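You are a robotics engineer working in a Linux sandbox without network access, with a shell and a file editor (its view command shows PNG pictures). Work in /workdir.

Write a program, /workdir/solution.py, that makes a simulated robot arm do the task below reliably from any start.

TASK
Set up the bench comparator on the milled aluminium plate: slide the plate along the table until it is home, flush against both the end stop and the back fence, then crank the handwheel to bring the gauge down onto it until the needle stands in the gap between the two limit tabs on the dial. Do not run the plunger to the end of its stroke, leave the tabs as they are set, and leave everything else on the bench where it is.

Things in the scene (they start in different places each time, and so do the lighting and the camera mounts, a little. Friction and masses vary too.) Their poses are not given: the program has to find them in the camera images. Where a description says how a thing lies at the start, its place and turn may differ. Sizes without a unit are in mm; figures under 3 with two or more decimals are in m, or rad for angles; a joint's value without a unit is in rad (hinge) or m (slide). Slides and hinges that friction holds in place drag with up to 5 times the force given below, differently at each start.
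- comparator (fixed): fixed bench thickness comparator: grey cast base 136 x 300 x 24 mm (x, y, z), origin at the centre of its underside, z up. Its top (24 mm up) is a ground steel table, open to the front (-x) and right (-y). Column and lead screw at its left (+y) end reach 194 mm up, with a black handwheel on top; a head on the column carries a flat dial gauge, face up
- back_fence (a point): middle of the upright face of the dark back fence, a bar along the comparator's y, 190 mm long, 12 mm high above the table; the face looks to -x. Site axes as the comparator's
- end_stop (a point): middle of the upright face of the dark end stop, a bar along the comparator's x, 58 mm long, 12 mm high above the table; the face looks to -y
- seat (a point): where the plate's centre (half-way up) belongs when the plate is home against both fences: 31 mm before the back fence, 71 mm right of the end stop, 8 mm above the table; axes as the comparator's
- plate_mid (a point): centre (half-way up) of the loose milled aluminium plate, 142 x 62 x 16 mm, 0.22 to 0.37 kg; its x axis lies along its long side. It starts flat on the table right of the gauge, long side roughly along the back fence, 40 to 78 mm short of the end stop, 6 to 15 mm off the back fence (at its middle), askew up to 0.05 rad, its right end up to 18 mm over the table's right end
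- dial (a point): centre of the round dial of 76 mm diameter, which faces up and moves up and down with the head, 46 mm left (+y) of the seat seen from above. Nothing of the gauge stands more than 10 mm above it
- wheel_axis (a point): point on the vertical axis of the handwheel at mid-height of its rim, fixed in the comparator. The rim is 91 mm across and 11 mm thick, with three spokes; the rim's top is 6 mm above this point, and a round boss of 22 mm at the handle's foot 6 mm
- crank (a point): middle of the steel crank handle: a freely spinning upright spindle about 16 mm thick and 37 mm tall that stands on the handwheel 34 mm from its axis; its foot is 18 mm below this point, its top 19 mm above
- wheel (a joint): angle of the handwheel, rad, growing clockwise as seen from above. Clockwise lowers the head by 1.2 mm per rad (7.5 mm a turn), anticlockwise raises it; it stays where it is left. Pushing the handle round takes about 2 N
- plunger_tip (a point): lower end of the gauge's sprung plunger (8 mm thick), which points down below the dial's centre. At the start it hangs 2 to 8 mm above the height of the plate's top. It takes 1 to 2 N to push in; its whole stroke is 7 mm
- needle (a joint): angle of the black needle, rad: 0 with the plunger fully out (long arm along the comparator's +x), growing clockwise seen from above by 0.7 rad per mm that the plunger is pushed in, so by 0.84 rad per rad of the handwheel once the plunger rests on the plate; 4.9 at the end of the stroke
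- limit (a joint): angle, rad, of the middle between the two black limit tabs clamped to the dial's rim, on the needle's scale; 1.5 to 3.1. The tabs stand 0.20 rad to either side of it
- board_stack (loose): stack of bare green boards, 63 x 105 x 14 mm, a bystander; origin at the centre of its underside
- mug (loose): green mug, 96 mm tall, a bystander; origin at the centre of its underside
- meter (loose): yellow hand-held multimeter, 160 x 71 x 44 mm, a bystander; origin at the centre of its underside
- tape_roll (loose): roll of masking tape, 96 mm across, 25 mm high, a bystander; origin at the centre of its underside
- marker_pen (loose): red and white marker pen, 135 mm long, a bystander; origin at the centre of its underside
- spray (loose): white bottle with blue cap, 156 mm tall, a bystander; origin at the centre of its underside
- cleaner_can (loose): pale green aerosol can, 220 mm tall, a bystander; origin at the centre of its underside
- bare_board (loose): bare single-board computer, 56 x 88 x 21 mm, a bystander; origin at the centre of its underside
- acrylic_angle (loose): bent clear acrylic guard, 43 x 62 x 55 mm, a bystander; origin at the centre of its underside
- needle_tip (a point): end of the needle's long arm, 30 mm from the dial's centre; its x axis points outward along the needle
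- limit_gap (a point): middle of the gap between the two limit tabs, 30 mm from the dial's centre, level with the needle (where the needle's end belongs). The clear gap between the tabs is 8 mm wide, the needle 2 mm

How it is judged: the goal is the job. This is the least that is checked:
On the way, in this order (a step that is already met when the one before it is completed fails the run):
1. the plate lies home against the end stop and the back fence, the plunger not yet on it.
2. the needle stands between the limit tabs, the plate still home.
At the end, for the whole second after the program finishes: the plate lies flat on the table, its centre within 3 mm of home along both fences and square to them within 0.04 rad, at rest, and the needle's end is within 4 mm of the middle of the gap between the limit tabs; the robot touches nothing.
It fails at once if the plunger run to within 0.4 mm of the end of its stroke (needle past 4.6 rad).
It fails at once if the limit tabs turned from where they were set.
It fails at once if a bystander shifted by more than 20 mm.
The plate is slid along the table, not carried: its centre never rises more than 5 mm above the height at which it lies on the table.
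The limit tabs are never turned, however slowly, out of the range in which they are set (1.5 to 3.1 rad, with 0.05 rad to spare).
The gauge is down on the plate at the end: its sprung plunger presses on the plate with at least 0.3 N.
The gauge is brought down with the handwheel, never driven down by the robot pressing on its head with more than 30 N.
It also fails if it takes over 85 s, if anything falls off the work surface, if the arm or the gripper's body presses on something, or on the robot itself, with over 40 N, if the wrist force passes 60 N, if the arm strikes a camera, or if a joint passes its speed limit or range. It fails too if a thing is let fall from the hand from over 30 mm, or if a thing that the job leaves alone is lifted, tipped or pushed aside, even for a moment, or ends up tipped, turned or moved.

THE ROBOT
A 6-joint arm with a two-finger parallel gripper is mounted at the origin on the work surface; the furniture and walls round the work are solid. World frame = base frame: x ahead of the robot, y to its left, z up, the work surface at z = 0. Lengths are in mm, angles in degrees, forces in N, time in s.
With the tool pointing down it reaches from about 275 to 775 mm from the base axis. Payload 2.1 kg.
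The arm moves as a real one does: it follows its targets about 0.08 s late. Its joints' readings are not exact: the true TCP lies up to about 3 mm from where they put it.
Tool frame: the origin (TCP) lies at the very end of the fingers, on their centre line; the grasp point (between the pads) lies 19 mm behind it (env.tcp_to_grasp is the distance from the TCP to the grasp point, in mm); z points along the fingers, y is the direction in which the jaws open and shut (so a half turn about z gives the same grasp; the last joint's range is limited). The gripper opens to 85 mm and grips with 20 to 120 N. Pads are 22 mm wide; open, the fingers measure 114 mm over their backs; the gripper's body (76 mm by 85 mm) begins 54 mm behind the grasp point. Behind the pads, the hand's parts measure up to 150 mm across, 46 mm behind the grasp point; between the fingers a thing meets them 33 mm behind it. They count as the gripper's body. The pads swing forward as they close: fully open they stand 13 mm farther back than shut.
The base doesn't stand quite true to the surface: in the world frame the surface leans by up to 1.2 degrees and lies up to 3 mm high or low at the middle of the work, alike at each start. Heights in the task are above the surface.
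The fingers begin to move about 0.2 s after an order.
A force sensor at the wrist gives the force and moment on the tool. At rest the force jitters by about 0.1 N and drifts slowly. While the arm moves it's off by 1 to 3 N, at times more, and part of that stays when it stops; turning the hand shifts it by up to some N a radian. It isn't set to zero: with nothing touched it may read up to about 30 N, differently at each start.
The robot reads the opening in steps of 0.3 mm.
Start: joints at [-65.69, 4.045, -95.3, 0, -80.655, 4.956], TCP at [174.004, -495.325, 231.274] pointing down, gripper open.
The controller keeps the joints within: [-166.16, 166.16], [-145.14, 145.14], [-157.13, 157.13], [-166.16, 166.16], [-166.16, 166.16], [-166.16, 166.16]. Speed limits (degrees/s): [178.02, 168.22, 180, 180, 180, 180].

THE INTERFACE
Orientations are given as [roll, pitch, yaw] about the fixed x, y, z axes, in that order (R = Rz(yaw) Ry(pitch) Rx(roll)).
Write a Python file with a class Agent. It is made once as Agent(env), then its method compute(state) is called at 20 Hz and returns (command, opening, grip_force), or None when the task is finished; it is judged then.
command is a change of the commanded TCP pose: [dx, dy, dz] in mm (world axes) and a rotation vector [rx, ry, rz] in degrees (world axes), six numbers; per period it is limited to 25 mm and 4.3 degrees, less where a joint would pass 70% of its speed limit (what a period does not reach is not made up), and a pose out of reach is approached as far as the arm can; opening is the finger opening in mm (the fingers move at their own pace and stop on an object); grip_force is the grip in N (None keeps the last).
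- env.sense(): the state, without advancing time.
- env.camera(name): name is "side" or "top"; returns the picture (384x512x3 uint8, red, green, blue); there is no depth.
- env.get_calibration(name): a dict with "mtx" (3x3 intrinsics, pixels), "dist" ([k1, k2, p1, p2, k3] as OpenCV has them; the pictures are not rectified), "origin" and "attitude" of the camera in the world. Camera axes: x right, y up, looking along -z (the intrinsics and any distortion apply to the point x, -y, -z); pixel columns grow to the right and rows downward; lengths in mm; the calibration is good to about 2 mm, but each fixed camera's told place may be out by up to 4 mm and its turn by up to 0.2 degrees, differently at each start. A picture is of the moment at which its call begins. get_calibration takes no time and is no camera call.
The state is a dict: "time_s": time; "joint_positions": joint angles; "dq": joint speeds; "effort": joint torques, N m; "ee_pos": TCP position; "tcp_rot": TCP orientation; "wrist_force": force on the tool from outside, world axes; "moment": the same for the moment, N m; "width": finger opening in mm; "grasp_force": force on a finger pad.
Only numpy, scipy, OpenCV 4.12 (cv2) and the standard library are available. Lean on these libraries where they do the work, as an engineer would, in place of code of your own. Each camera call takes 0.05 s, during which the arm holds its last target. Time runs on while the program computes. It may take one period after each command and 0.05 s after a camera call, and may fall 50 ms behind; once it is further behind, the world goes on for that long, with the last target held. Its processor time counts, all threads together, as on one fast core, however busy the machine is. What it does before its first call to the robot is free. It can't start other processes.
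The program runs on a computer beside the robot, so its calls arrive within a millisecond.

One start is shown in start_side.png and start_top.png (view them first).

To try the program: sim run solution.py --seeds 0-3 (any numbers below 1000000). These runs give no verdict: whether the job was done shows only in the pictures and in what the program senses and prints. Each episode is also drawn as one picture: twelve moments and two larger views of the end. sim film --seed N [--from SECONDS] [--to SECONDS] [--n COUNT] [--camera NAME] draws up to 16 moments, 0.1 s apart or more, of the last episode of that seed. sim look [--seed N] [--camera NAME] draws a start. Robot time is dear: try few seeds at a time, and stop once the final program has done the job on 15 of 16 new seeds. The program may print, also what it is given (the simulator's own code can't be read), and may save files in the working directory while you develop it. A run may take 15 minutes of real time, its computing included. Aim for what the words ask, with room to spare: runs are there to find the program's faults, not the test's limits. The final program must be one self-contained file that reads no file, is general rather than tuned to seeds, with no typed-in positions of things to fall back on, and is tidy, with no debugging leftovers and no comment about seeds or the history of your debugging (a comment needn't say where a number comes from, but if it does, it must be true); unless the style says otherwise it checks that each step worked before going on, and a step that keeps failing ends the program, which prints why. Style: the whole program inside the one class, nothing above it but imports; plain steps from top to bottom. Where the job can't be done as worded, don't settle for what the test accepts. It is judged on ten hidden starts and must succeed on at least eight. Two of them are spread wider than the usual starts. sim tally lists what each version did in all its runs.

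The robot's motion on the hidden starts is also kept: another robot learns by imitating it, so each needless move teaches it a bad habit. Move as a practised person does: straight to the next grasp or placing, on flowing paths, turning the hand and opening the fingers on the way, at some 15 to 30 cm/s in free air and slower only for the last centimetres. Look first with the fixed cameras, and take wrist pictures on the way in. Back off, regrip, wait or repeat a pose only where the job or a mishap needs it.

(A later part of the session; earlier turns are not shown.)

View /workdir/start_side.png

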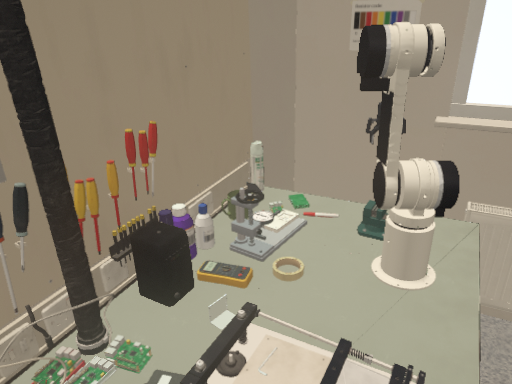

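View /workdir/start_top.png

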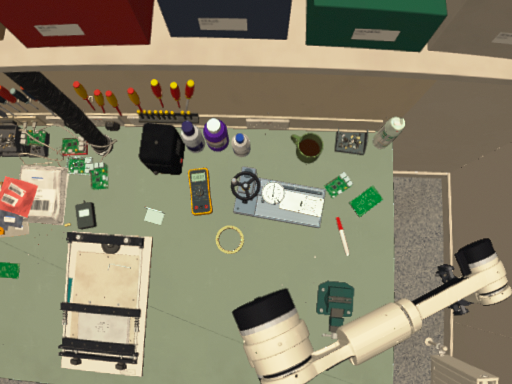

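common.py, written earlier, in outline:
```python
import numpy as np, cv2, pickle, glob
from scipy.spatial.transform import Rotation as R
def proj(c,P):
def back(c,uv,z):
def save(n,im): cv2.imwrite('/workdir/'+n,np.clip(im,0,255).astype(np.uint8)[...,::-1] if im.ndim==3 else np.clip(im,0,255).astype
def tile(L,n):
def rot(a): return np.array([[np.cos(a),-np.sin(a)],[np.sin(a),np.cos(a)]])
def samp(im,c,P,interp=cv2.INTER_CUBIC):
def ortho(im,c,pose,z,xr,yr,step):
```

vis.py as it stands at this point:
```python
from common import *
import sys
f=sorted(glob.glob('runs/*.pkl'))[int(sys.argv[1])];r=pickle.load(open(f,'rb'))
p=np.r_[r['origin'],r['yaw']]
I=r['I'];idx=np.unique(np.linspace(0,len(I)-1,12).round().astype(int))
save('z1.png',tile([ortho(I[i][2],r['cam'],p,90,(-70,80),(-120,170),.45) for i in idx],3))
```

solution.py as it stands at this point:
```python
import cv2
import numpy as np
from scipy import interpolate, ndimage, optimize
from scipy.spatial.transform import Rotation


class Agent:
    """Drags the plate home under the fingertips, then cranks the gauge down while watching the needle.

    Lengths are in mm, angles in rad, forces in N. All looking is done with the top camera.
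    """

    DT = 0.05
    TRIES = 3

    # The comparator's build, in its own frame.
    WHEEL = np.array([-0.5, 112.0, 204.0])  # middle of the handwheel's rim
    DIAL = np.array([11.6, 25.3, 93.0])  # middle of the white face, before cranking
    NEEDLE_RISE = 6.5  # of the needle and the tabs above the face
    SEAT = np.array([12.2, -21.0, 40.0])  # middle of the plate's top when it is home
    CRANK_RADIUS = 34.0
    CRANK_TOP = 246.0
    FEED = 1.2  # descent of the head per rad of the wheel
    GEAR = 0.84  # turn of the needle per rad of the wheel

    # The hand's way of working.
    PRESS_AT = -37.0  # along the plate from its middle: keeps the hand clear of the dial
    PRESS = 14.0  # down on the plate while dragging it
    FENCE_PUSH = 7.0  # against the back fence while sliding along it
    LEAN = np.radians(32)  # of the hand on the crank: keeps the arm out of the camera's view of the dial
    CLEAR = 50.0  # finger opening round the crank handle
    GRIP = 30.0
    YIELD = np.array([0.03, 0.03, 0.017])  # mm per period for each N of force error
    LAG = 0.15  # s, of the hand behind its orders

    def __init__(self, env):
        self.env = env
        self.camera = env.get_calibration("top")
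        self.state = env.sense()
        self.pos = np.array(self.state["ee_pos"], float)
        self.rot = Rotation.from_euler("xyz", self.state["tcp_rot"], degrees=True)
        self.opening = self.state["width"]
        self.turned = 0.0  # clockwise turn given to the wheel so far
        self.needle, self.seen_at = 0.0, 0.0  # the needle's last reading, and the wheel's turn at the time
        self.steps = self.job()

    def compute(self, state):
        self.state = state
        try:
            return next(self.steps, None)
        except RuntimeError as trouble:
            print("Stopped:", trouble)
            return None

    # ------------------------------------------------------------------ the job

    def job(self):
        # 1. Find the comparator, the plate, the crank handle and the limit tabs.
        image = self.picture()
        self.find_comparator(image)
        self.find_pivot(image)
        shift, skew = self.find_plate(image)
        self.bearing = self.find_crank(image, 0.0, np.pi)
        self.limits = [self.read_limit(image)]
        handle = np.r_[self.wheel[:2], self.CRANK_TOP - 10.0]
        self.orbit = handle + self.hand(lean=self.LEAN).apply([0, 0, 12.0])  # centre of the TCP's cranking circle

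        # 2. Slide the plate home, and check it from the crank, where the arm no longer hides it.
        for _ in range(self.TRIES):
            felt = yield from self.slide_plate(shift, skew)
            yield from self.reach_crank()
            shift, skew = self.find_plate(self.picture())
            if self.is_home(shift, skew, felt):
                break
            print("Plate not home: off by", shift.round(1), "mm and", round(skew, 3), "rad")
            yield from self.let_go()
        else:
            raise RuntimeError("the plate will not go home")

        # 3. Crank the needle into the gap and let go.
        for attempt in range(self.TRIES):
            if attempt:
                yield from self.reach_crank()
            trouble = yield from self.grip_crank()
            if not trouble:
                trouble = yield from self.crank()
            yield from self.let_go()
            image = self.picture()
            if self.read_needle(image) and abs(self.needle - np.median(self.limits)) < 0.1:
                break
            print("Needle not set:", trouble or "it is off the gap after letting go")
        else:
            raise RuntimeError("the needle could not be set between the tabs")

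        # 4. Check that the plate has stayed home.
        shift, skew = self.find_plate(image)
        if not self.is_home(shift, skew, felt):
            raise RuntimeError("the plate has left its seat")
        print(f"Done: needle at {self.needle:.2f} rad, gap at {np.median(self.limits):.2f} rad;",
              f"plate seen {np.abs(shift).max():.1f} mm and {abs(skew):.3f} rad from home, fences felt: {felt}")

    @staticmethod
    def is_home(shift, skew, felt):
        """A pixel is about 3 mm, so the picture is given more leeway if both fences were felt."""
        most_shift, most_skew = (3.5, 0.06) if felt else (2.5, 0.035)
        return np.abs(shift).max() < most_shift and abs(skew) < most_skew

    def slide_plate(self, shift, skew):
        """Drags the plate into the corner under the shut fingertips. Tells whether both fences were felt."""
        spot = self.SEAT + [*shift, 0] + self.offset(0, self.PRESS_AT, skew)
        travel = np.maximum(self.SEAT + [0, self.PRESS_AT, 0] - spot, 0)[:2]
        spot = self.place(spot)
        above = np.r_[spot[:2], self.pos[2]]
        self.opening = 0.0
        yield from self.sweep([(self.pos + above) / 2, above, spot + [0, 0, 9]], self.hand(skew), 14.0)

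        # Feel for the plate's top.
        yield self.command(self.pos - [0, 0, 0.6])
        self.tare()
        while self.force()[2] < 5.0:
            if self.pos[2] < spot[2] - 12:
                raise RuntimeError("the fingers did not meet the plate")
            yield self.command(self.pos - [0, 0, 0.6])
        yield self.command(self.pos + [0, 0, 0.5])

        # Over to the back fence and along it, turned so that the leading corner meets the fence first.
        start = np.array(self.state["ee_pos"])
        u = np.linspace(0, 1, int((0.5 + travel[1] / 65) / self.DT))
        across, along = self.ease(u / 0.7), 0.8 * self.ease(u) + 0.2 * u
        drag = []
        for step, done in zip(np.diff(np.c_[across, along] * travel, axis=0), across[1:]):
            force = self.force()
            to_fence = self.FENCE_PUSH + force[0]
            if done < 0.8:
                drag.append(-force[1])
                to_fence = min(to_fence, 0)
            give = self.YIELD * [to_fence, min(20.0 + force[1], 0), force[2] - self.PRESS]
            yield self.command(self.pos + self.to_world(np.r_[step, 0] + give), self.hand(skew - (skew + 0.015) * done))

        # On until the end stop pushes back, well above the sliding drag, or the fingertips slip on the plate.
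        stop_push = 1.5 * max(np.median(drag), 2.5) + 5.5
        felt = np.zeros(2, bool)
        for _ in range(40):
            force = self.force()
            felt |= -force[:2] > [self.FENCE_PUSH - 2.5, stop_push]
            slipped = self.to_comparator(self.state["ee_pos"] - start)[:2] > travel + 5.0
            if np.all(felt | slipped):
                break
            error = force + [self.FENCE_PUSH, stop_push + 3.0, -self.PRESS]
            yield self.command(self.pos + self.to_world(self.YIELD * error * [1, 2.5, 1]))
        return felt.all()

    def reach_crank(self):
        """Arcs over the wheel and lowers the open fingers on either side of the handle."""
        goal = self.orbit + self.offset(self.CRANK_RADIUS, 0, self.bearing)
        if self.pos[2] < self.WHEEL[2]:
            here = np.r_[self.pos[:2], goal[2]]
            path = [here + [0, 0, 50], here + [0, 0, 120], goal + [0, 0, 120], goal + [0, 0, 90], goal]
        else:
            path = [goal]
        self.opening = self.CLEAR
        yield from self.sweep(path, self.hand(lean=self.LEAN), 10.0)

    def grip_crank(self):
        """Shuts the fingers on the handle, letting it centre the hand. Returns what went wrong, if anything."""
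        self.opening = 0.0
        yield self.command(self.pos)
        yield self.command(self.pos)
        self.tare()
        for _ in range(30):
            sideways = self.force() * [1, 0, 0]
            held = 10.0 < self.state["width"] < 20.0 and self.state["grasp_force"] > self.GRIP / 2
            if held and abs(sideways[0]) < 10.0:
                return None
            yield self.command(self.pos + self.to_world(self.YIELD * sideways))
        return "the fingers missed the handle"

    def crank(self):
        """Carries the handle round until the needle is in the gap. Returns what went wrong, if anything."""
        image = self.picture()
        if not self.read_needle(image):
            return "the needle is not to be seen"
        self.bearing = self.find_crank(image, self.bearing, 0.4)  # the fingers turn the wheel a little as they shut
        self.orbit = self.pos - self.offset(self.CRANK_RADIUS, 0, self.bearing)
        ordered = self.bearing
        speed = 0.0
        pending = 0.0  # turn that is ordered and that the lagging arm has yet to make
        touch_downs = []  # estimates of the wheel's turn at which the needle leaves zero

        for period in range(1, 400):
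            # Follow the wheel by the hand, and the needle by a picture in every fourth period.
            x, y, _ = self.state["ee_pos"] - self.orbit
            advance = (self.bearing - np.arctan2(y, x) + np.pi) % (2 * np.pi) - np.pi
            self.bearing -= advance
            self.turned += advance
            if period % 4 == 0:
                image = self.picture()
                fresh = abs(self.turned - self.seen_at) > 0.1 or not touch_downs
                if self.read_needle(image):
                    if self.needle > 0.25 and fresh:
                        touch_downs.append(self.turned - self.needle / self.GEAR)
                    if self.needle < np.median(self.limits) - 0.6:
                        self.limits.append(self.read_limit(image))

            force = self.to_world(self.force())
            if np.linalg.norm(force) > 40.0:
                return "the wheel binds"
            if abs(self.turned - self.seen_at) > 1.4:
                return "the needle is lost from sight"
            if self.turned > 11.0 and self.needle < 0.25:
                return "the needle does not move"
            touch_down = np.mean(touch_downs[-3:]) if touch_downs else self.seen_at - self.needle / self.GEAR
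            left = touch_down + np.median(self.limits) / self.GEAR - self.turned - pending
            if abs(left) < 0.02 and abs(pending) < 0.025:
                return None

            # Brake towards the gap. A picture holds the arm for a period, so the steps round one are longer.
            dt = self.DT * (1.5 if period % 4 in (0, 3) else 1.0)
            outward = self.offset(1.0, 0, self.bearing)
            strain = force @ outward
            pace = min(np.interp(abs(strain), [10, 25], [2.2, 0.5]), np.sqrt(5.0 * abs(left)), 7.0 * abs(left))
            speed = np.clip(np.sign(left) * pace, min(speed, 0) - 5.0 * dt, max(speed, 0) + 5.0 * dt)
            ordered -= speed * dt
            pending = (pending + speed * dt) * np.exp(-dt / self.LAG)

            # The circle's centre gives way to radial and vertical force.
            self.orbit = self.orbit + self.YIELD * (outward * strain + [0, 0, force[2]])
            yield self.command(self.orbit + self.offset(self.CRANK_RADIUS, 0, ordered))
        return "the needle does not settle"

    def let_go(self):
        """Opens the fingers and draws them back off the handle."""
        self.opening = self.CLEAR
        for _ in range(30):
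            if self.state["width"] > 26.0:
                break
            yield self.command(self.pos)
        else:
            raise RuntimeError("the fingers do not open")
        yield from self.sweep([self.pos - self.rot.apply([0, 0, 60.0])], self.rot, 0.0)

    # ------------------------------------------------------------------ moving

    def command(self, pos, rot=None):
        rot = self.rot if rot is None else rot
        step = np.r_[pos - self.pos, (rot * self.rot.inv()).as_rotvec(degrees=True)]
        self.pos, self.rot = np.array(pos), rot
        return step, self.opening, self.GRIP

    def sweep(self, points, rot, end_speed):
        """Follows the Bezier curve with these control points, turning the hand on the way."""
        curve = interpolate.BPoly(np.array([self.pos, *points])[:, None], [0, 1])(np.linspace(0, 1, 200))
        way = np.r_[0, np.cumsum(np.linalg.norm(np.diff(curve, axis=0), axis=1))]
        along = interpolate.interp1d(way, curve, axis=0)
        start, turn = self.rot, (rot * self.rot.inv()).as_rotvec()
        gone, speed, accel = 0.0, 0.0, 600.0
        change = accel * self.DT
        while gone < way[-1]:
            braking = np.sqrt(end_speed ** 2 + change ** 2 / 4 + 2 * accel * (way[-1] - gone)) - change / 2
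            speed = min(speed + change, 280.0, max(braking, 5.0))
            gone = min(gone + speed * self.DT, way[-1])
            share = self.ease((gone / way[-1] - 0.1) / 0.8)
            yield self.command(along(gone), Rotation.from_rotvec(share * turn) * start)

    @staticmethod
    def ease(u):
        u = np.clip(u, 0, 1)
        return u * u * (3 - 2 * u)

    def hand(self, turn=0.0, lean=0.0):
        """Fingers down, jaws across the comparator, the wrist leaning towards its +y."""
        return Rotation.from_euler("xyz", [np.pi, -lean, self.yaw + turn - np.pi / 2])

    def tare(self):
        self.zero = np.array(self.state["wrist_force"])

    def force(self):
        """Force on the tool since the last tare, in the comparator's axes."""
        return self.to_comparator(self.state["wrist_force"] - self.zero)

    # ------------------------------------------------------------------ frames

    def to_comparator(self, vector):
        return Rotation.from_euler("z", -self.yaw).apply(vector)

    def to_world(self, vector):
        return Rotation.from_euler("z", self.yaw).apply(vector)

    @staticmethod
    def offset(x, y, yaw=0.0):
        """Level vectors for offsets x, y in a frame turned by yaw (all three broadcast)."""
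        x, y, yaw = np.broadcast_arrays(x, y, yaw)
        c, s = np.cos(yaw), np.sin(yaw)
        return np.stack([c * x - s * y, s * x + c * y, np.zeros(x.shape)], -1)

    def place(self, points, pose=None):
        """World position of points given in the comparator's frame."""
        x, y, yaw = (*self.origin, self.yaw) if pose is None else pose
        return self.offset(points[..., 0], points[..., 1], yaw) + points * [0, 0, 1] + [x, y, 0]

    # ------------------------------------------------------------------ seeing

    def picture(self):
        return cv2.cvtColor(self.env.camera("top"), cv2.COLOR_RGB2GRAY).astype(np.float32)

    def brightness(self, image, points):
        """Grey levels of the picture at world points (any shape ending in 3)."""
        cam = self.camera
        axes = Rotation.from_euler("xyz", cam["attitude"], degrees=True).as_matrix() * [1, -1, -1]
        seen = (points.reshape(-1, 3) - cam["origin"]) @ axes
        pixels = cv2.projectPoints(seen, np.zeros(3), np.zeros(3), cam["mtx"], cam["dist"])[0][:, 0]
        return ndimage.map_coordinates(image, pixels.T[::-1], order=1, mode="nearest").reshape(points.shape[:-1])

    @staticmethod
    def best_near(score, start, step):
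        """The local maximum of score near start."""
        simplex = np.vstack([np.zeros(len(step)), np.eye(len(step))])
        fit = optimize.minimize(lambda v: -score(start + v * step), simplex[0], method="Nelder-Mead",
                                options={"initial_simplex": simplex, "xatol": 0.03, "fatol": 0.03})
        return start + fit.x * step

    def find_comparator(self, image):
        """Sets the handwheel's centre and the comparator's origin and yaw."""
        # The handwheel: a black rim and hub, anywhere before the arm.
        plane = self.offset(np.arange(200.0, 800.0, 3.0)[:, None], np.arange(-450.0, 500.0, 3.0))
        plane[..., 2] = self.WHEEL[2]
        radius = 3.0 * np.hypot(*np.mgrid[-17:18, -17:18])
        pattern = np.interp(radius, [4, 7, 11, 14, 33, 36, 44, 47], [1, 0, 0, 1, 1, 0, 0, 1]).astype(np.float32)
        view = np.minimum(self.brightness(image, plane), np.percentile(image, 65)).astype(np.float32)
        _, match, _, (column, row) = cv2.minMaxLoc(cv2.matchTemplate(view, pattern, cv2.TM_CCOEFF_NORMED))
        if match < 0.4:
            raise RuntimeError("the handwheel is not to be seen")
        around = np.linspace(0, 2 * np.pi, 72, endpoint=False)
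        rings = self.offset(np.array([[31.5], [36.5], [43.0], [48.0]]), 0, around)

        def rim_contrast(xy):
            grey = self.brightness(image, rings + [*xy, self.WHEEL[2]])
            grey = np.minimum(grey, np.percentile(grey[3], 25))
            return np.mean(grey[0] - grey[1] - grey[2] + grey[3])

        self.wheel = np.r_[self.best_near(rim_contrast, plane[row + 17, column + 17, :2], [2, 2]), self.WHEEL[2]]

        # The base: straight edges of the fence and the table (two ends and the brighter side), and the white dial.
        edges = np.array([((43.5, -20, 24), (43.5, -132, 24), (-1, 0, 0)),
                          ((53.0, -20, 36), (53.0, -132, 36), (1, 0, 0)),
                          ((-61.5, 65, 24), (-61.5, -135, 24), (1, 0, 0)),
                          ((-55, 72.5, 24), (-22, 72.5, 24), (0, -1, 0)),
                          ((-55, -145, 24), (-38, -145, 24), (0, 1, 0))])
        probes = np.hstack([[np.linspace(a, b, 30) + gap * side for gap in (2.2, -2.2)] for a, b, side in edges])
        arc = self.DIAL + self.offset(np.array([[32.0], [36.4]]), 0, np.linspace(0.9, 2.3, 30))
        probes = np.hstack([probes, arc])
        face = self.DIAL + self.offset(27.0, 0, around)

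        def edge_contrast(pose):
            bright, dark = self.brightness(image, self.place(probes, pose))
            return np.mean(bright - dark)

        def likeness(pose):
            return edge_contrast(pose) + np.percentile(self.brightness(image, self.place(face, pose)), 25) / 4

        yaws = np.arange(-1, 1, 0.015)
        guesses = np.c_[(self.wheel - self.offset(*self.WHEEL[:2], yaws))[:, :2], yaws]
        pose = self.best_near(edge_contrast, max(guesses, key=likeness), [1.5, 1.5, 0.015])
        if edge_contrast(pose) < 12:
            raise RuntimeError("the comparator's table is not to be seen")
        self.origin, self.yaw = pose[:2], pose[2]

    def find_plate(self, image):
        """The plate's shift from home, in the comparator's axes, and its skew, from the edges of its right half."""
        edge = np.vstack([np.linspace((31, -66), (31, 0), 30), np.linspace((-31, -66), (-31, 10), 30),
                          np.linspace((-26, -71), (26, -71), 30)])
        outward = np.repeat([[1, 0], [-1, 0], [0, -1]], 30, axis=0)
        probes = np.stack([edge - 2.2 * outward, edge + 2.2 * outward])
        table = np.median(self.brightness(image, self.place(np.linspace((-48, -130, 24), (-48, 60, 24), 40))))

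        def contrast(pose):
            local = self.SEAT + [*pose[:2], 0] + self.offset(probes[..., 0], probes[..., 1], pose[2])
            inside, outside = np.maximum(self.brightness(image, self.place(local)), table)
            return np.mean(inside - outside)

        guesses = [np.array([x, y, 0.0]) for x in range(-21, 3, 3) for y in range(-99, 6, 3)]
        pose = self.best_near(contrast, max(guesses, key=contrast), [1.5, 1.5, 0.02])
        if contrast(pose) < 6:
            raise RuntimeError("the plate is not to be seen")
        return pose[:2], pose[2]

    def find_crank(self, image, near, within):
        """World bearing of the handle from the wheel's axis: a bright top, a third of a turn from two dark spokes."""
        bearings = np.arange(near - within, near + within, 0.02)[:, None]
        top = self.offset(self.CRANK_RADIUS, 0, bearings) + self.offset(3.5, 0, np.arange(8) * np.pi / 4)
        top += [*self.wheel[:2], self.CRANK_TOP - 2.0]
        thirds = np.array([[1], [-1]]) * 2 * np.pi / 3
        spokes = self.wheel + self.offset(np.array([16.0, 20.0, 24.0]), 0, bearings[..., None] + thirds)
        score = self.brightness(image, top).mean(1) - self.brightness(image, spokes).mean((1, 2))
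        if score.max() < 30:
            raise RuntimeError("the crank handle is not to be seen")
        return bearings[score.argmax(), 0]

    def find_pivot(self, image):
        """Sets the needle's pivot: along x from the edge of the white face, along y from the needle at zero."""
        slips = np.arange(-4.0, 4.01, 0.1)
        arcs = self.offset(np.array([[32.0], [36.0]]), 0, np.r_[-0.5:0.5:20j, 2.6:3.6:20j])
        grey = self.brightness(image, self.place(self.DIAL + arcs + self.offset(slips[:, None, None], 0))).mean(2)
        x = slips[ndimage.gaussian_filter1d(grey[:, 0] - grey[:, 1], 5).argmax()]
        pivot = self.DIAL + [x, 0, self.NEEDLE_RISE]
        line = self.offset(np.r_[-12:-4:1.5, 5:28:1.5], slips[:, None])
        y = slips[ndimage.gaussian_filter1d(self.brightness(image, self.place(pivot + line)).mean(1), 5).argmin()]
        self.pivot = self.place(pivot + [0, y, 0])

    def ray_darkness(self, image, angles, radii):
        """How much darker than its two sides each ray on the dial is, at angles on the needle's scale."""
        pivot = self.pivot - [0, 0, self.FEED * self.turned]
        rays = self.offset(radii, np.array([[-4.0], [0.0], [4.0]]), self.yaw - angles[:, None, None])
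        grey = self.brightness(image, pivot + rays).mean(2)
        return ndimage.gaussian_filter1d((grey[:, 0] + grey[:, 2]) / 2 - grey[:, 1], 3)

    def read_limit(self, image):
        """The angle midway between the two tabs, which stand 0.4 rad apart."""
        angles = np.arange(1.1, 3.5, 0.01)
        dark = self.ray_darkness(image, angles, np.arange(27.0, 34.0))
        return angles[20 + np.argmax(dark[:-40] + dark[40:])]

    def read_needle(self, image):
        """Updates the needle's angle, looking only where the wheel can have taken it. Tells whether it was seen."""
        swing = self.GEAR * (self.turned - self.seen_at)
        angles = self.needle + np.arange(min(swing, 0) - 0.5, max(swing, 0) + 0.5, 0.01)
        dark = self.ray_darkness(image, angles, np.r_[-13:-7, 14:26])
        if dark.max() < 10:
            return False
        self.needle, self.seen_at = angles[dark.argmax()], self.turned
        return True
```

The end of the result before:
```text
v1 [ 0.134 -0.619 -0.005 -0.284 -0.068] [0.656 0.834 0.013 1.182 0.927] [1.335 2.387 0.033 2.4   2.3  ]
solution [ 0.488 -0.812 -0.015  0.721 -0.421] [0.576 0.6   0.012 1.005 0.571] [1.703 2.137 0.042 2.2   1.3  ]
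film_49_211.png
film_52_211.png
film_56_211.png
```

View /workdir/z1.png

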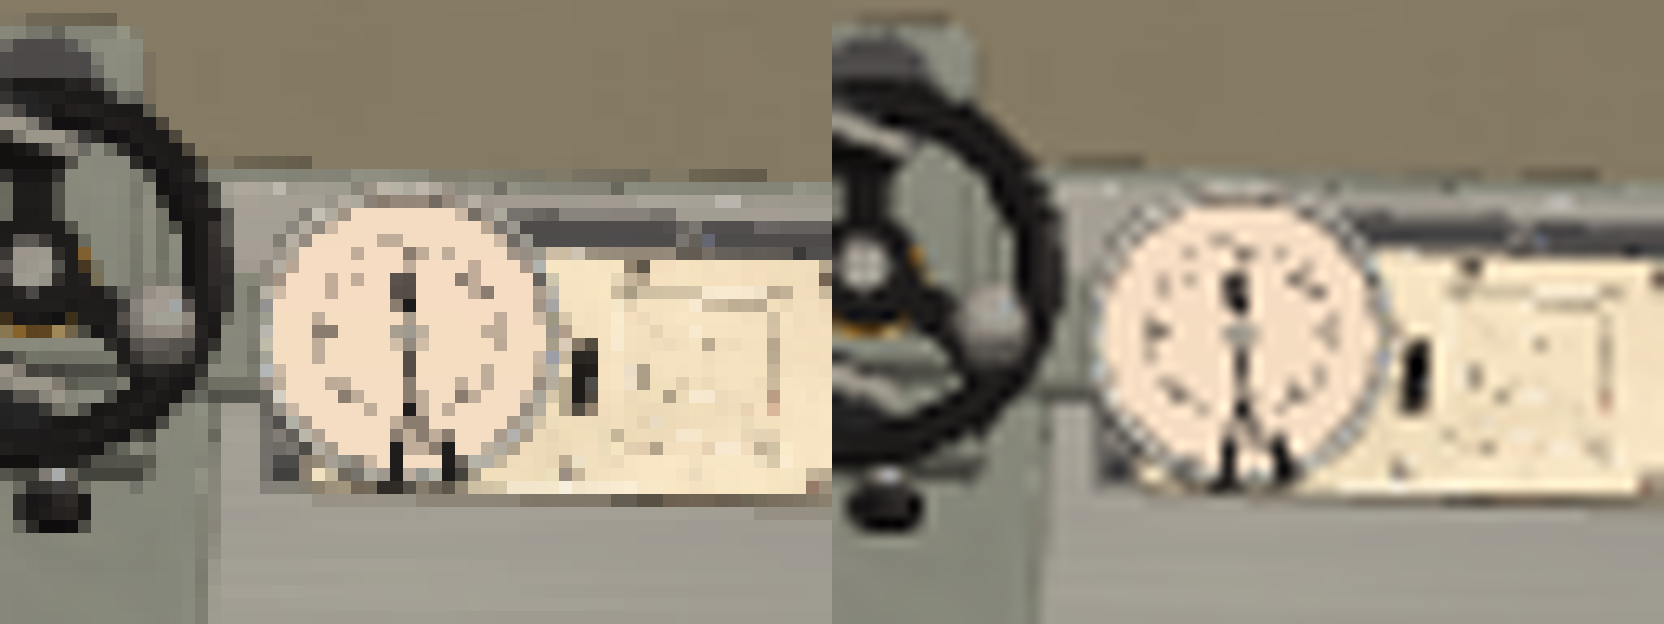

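```bash
cd /workdir; cat > t10.py <<'E'
from common import *
np.set_printoptions(precision=3,suppress=True,linewidth=200)
seen=set();Rs=[]
for f in sorted(glob.glob('runs/*.pkl'))[1:]:
    r=pickle.load(open(f,'rb'));k=tuple(r['cam']['origin'])
    if k in seen: continue
    seen.add(k);r['G']=[cv2.cvtColor(r['I'][j][2],cv2.COLOR_RGB2GRAY).astype(np.float32) for j in (0,-1)];Rs.append(r)
src=open('solution.py').read()
noarc=src.replace("        probes = np.hstack([probes, arc])\n","")
V={'noarc':noarc,'full':src.replace("0.9, 2.3, 30","0, np.pi, 40").replace("[11.6, 25.3, 93.0]","[11.1, 25.4, 93.0]")}
for lam in (.1,.25,.5):
    V['rim%.2f'%lam]=noarc.replace("self.best_near(edge_contrast, max","self.best_near(lambda p: edge_contrast(p) + %f * rim_contrast(self.place(self.WHEEL, p)[:2]), max"%lam)
for nm,s in V.items():
    ns={};exec(s,ns);A=ns['Agent'];P=[]
    for r in Rs:
        a=A.__new__(A);a.camera=r['cam'];a.turned=0;a.find_comparator(r['G'][0]);a.find_pivot(r['G'][0])
        p=a.find_plate(r['G'][-1]);P.append([*p[0],p[1],*a.to_comparator(a.pivot-a.place(a.DIAL))[:2]])
    print(nm,np.mean(P,0),np.std(P,0),np.abs(P).max(0))
E
python3 t10.py
```

```text
noarc [-0.112 -0.055 -0.004 -0.359  0.394] [0.583 0.743 0.013 0.945 0.731] [1.231 1.866 0.032 2.2   1.9  ]
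full [-0.002 -0.41  -0.007  0.382 -0.059] [0.434 0.503 0.011 0.445 0.47 ] [0.981 1.616 0.035 1.1   0.8  ]
rim0.10 [-0.192 -0.098 -0.003 -0.441  0.376] [0.497 0.47  0.012 0.53  0.468] [1.183 1.369 0.035 1.5   1.4  ]
rim0.25 [-0.205 -0.109 -0.003 -0.459  0.371] [0.477 0.427 0.012 0.554 0.479] [1.072 1.067 0.035 1.6   1.5  ]
rim0.50 [-0.209 -0.105 -0.003 -0.488  0.359] [0.5   0.423 0.012 0.55  0.513] [1.125 0.844 0.036 1.6   1.5  ]
```

```bash
cd /workdir; python3 - <<'E'
s=open('solution.py').read()
def r(a,b):
    global s
    assert a in s,a
    s=s.replace(a,b)
r('''        arc = self.DIAL + self.offset(np.array([[32.0], [36.4]]), 0, np.linspace(0.9, 2.3, 30))
        probes = np.hstack([probes, arc])
''','')
r('''        yaws = np.arange(-1, 1''','''        def fit(pose):
            return edge_contrast(pose) + rim_contrast(self.place(self.WHEEL, pose)[:2]) / 4

        yaws = np.arange(-1, 1''')
r("self.best_near(edge_contrast, max","self.best_near(fit, max")
r('''            if self.read_needle(image) and abs(self.needle - np.median(self.limits)) < 0.1:''','''            leeway = 0.06 if trouble else 0.12  # a printed figure under the needle can pull a single reading aside
            if self.read_needle(image) and abs(self.needle - np.median(self.limits)) < leeway:''')
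open('solution.py','w').write(s)
E
awk 'length>120' solution.py; sim run solution.py --seeds 300-315 | grep -v drawn; python3 -c "
from common import *
L=[]
for s in range(300,316):
    im=cv2.imread(sorted(glob.glob('pics/film_*_%d.png'%s))[-1])[675:,:600,::-1]
    g=im.mean(2).astype(np.float32)[160:270,250:420]
    T=np.zeros((34,62),np.float32);cv2.circle(T,(16,17),12,1,-1);T[10:28,16:54]=1
    m=cv2.matchTemplate(g,T,cv2.TM_CCOEFF);y,x=np.unravel_index(m.argmax(),m.shape);x+=250;y+=160
    L.append(cv2.resize(im[y-5:y+40,x-4:x+62],None,fx=7,fy=7,interpolation=cv2.INTER_CUBIC))
save('z2.png',tile(L,4))"; sim tally
```

View /workdir/z2.png

```text
seed 300: ran (13.97 s, 0.12 s of it while the program computed)
  peaks (forces smoothed over 0.04 s; joint_speed as a share of its limit): {'wrist_N': 20.84, 'joint_speed': 0.32}
  printed:
    Done: needle at 2.40 rad, gap at 2.40 rad; plate seen 0.1 mm and 0.005 rad from home, fences felt: True
seed 301: ran (15.47 s, 0.12 s of it while the program computed)
  peaks (forces smoothed over 0.04 s; joint_speed as a share of its limit): {'wrist_N': 18.61, 'joint_speed': 0.26}
  printed:
    Done: needle at 2.44 rad, gap at 2.44 rad; plate seen 0.3 mm and 0.004 rad from home, fences felt: True
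seed 302: ran (13.93 s, 0.13 s of it while the program computed)
  peaks (forces smoothed over 0.04 s; joint_speed as a share of its limit): {'wrist_N': 25.25, 'joint_speed': 0.28}
  printed:
    Done: needle at 3.10 rad, gap at 3.12 rad; plate seen 1.0 mm and 0.014 rad from home, fences felt: True
seed 303: ran (14.82 s, 0.12 s of it while the program computed)
  peaks (forces smoothed over 0.04 s; joint_speed as a share of its limit): {'wrist_N': 21.37, 'joint_speed': 0.36}
  printed:
    Done: needle at 1.53 rad, gap at 1.55 rad; plate seen 0.5 mm and 0.003 rad from home, fences felt: True
seed 304: ran (14.31 s, 0.11 s of it while the program computed)
  peaks (forces smoothed over 0.04 s; joint_speed as a share of its limit): {'wrist_N': 26.12, 'joint_speed': 0.31}
  printed:
    Done: needle at 1.52 rad, gap at 1.56 rad; plate seen 1.3 mm and 0.047 rad from home, fences felt: True
seed 305: ran (15.56 s, 0.11 s of it while the program computed)
  peaks (forces smoothed over 0.04 s; joint_speed as a share of its limit): {'wrist_N': 24.5, 'joint_speed': 0.3}
  printed:
    Done: needle at 2.76 rad, gap at 2.76 rad; plate seen 0.3 mm and 0.003 rad from home, fences felt: True
seed 306: ran (13.41 s, 0.11 s of it while the program computed)
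  peaks (forces smoothed over 0.04 s; joint_speed as a share of its limit): {'wrist_N': 25.16, 'joint_speed': 0.28}
  printed:
    Done: needle at 2.37 rad, gap at 2.36 rad; plate seen 0.7 mm and 0.007 rad from home, fences felt: True
seed 307: ran (13.17 s, 0.12 s of it while the program computed)
  peaks (forces smoothed over 0.04 s; joint_speed as a share of its limit): {'wrist_N': 21.96, 'joint_speed': 0.34}
  printed:
    Done: needle at 2.79 rad, gap at 2.78 rad; plate seen 1.0 mm and 0.001 rad from home, fences felt: True
seed 308: ran (13.74 s, 0.09 s of it while the program computed)
  peaks (forces smoothed over 0.04 s; joint_speed as a share of its limit): {'wrist_N': 24.36, 'joint_speed': 0.28}
  printed:
    Done: needle at 2.24 rad, gap at 2.21 rad; plate seen 1.4 mm and 0.003 rad from home, fences felt: True
seed 309: ran (14.68 s, 0.08 s of it while the program computed)
  peaks (forces smoothed over 0.04 s; joint_speed as a share of its limit): {'wrist_N': 19.72, 'joint_speed': 0.3}
  printed:
    Done: needle at 2.44 rad, gap at 2.49 rad; plate seen 0.5 mm and 0.003 rad from home, fences felt: True
seed 310: ran (14.27 s, 0.12 s of it while the program computed)
  peaks (forces smoothed over 0.04 s; joint_speed as a share of its limit): {'wrist_N': 28.5, 'joint_speed': 0.26}
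  printed:
    Done: needle at 1.59 rad, gap at 1.54 rad; plate seen 0.5 mm and 0.015 rad from home, fences felt: True
seed 311: ran (14.47 s, 0.12 s of it while the program computed)
  peaks (forces smoothed over 0.04 s; joint_speed as a share of its limit): {'wrist_N': 25.05, 'joint_speed': 0.3}
  printed:
    Done: needle at 1.62 rad, gap at 1.66 rad; plate seen 0.5 mm and 0.002 rad from home, fences felt: True
seed 312: ran (14.51 s, 0.11 s of it while the program computed)
  peaks (forces smoothed over 0.04 s; joint_speed as a share of its limit): {'wrist_N': 22.25, 'joint_speed': 0.35}
  printed:
    Done: needle at 2.70 rad, gap at 2.72 rad; plate seen 0.6 mm and 0.003 rad from home, fences felt: True
seed 313: ran (13.27 s, 0.12 s of it while the program computed)
  peaks (forces smoothed over 0.04 s; joint_speed as a share of its limit): {'wrist_N': 21.54, 'joint_speed': 0.33}
  printed:
    Done: needle at 2.35 rad, gap at 2.34 rad; plate seen 0.5 mm and 0.008 rad from home, fences felt: True
seed 314: ran (14.41 s, 0.11 s of it while the program computed)
  peaks (forces smoothed over 0.04 s; joint_speed as a share of its limit): {'wrist_N': 20.71, 'joint_speed': 0.28}
  printed:
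    Done: needle at 2.50 rad, gap at 2.50 rad; plate seen 0.6 mm and 0.003 rad from home, fences felt: True
seed 315: ran (14.78 s, 0.08 s of it while the program computed)
  peaks (forces smoothed over 0.04 s; joint_speed as a share of its limit): {'wrist_N': 27.28, 'joint_speed': 0.3}
  printed:
    Done: needle at 1.85 rad, gap at 1.86 rad; plate seen 0.4 mm and 0.021 rad from home, fences felt: True
16 run
version 1, probe.py: 2 runs, on seeds 0-1; peak wrist force 0 N, highest fall 0 mm, largest shift of a thing to be left alone 0 mm
version 2, probe.py: 14 runs, on seeds 2-15; peak wrist force 0 N, highest fall 0 mm, largest shift of a thing to be left alone 0 mm
version 3, exp1.py: 1 runs, on seeds 2; peak wrist force 32 N, highest fall 0 mm, largest shift of a thing to be left alone 0 mm
version 4, dbg.py: 1 runs, on seeds 2; peak wrist force 21 N, highest fall 0 mm, largest shift of a thing to be left alone 0 mm
version 5, dbg.py: 4 runs, on seeds 0-3; peak wrist force 25 N, highest fall 0 mm, largest shift of a thing to be left alone 0 mm
version 6, exp2.py: 1 runs, on seeds 2; peak wrist force 22 N, highest fall 0 mm, largest shift of a thing to be left alone 0 mm
version 7, fault.py: 2 runs, on seeds 5-6; peak wrist force 26 N, highest fall 0 mm, largest shift of a thing to be left alone 0 mm
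version 8, dbg.py: 8 runs, on seeds 100-107; peak wrist force 24 N, highest fall 0 mm, largest shift of a thing to be left alone 0 mm
version 9, solution.py: 16 runs, on seeds 200-215; peak wrist force 28 N, highest fall 0 mm, largest shift of a thing to be left alone 0 mm
version 10, dbg.py: 3 runs, on seeds 206-207,211; peak wrist force 25 N, highest fall 0 mm, largest shift of a thing to be left alone 0 mm
version 11, dbg.py: 4 runs, on seeds 106,206-207,211; peak wrist force 25 N, highest fall 0 mm, largest shift of a thing to be left alone 0 mm
version 12, solution.py as it stands: 16 runs, on seeds 300-315; peak wrist force 28 N, highest fall 0 mm, largest shift of a thing to be left alone 0 mm
```

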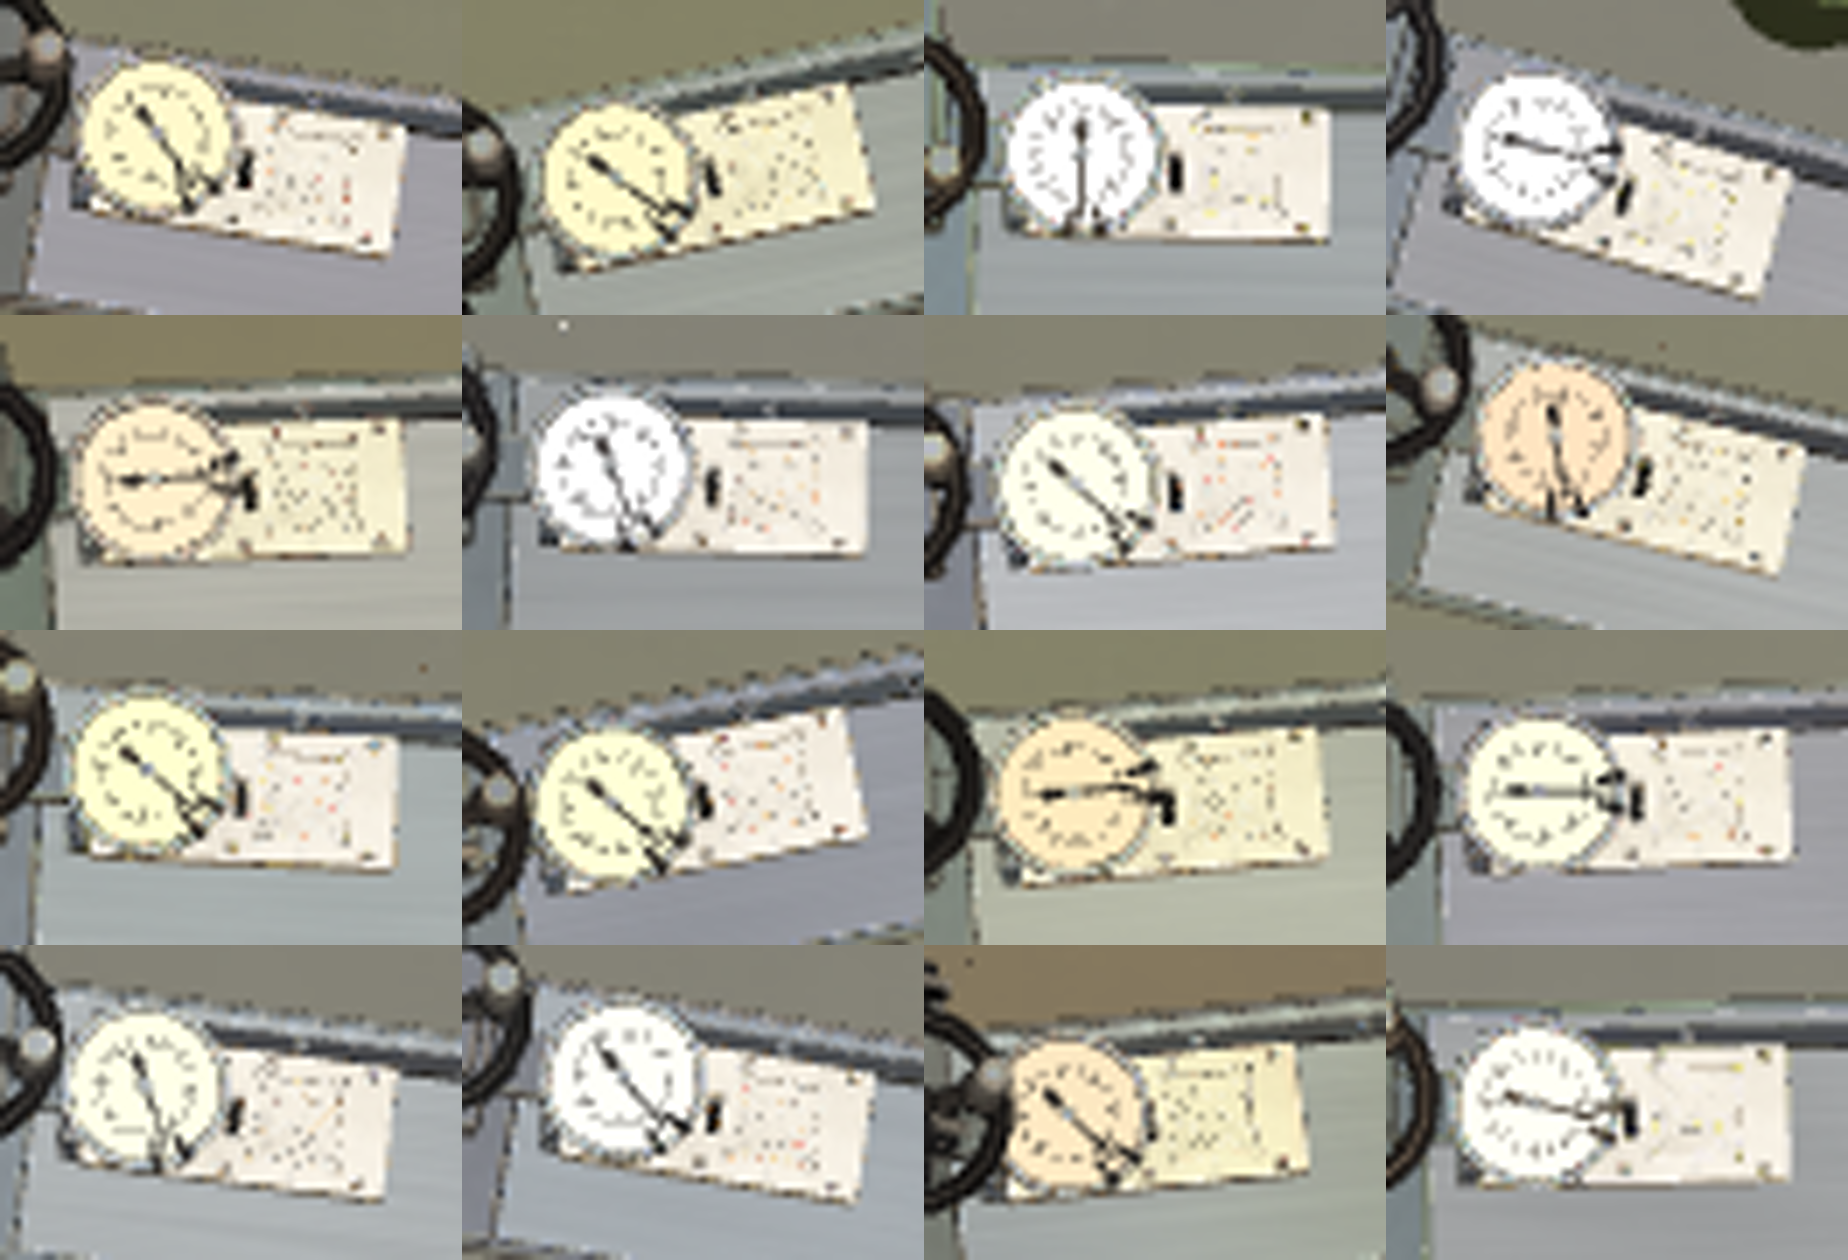

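```bash
cd /workdir; python3 -c "
from common import *
im=cv2.imread(sorted(glob.glob('pics/film_*_304.png'))[-1])[675:,:600,::-1]
g=im.mean(2).astype(np.float32)[160:270,250:420]
T=np.zeros((34,62),np.float32);cv2.circle(T,(16,17),12,1,-1);T[10:28,16:54]=1
m=cv2.matchTemplate(g,T,cv2.TM_CCOEFF);y,x=np.unravel_index(m.argmax(),m.shape);x+=250;y+=160
save('z2.png',cv2.resize(im[y-5:y+50,x-8:x+76],None,fx=14,fy=14,interpolation=2))"; mkdir -p dev; mv base.py clear.py cmp.pkl common.py dbg*.py exp*.py fault.py g?.py poses*.npy probe.py show.py summ.py t*.py v1.py vis.py z1.png data runs dev/; sed -n 1,100p solution.py; ls
```

View /workdir/z2.png

```text
import cv2
import numpy as np
from scipy import interpolate, ndimage, optimize
from scipy.spatial.transform import Rotation


class Agent:
    """Drags the plate home under the fingertips, then cranks the gauge down while watching the needle.

    Lengths are in mm, angles in rad, forces in N. All looking is done with the top camera.
    """

    DT = 0.05
    TRIES = 3

    # The comparator's build, in its own frame.
    WHEEL = np.array([-0.5, 112.0, 204.0])  # middle of the handwheel's rim
    DIAL = np.array([11.6, 25.3, 93.0])  # middle of the white face, before cranking
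    NEEDLE_RISE = 6.5  # of the needle and the tabs above the face
    SEAT = np.array([12.2, -21.0, 40.0])  # middle of the plate's top when it is home
    CRANK_RADIUS = 34.0
    CRANK_TOP = 246.0
    FEED = 1.2  # descent of the head per rad of the wheel
    GEAR = 0.84  # turn of the needle per rad of the wheel

    # The hand's way of working.
    PRESS_AT = -37.0  # along the plate from its middle: keeps the hand clear of the dial
    PRESS = 14.0  # down on the plate while dragging it
    FENCE_PUSH = 7.0  # against the back fence while sliding along it
    LEAN = np.radians(32)  # of the hand on the crank: keeps the arm out of the camera's view of the dial
    CLEAR = 50.0  # finger opening round the crank handle
    GRIP = 30.0
    YIELD = np.array([0.03, 0.03, 0.017])  # mm per period for each N of force error
    LAG = 0.15  # s, of the hand behind its orders

    def __init__(self, env):
        self.env = env
        self.camera = env.get_calibration("top")
        self.state = env.sense()
        self.pos = np.array(self.state["ee_pos"], float)
        self.rot = Rotation.from_euler("xyz", self.state["tcp_rot"], degrees=True)
        self.opening = self.state["width"]
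        self.turned = 0.0  # clockwise turn given to the wheel so far
        self.needle, self.seen_at = 0.0, 0.0  # the needle's last reading, and the wheel's turn at the time
        self.steps = self.job()

    def compute(self, state):
        self.state = state
        try:
            return next(self.steps, None)
        except RuntimeError as trouble:
            print("Stopped:", trouble)
            return None

    # ------------------------------------------------------------------ the job

    def job(self):
        # 1. Find the comparator, the plate, the crank handle and the limit tabs.
        image = self.picture()
        self.find_comparator(image)
        self.find_pivot(image)
        shift, skew = self.find_plate(image)
        self.bearing = self.find_crank(image, 0.0, np.pi)
        self.limits = [self.read_limit(image)]
        handle = np.r_[self.wheel[:2], self.CRANK_TOP - 10.0]
        self.orbit = handle + self.hand(lean=self.LEAN).apply([0, 0, 12.0])  # centre of the TCP's cranking circle

        # 2. Slide the plate home, and check it from the crank, where the arm no longer hides it.
        for _ in range(self.TRIES):
            felt = yield from self.slide_plate(shift, skew)
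            yield from self.reach_crank()
            shift, skew = self.find_plate(self.picture())
            if self.is_home(shift, skew, felt):
                break
            print("Plate not home: off by", shift.round(1), "mm and", round(skew, 3), "rad")
            yield from self.let_go()
        else:
            raise RuntimeError("the plate will not go home")

        # 3. Crank the needle into the gap and let go.
        for attempt in range(self.TRIES):
            if attempt:
                yield from self.reach_crank()
            trouble = yield from self.grip_crank()
            if not trouble:
                trouble = yield from self.crank()
            yield from self.let_go()
            image = self.picture()
            leeway = 0.06 if trouble else 0.12  # a printed figure under the needle can pull a single reading aside
            if self.read_needle(image) and abs(self.needle - np.median(self.limits)) < leeway:
                break
            print("Needle not set:", trouble or "it is off the gap after letting go")
        else:
            raise RuntimeError("the needle could not be set between the tabs")

        # 4. Check that the plate has stayed home.
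        shift, skew = self.find_plate(image)
        if not self.is_home(shift, skew, felt):
            raise RuntimeError("the plate has left its seat")
        print(f"Done: needle at {self.needle:.2f} rad, gap at {np.median(self.limits):.2f} rad;",
dev
pics
solution.py
start_side.png
start_top.png
z2.png
```

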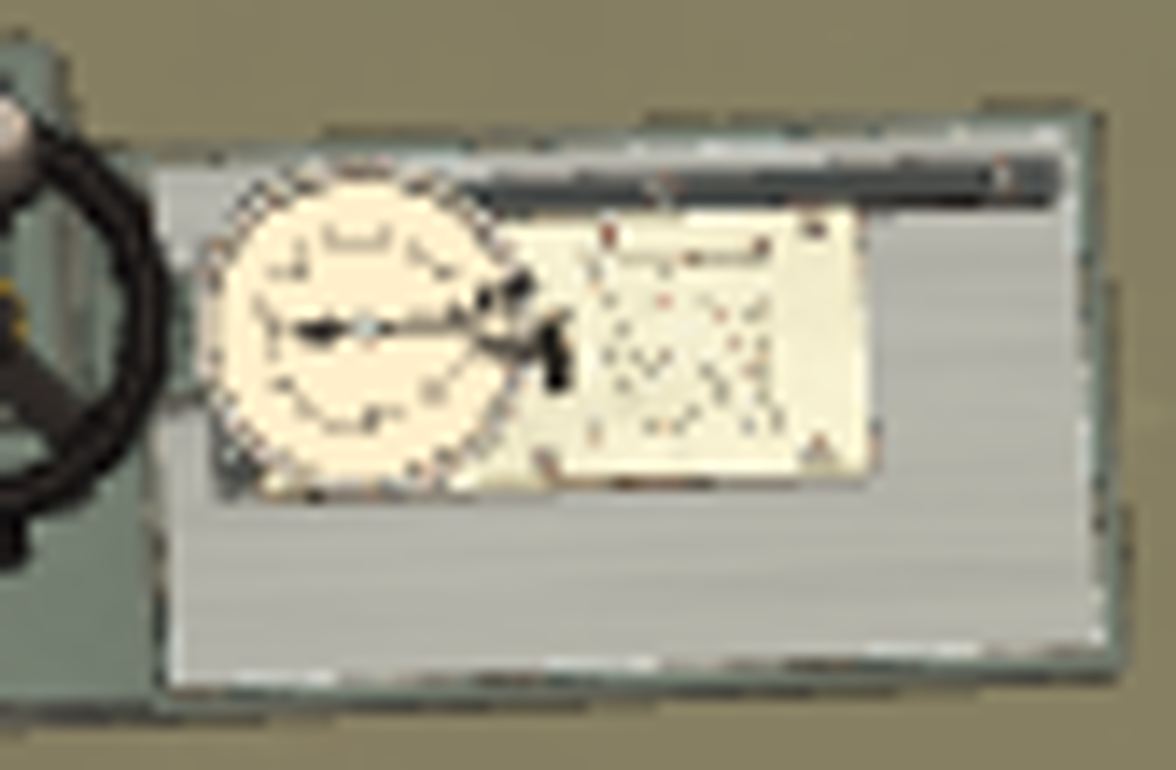

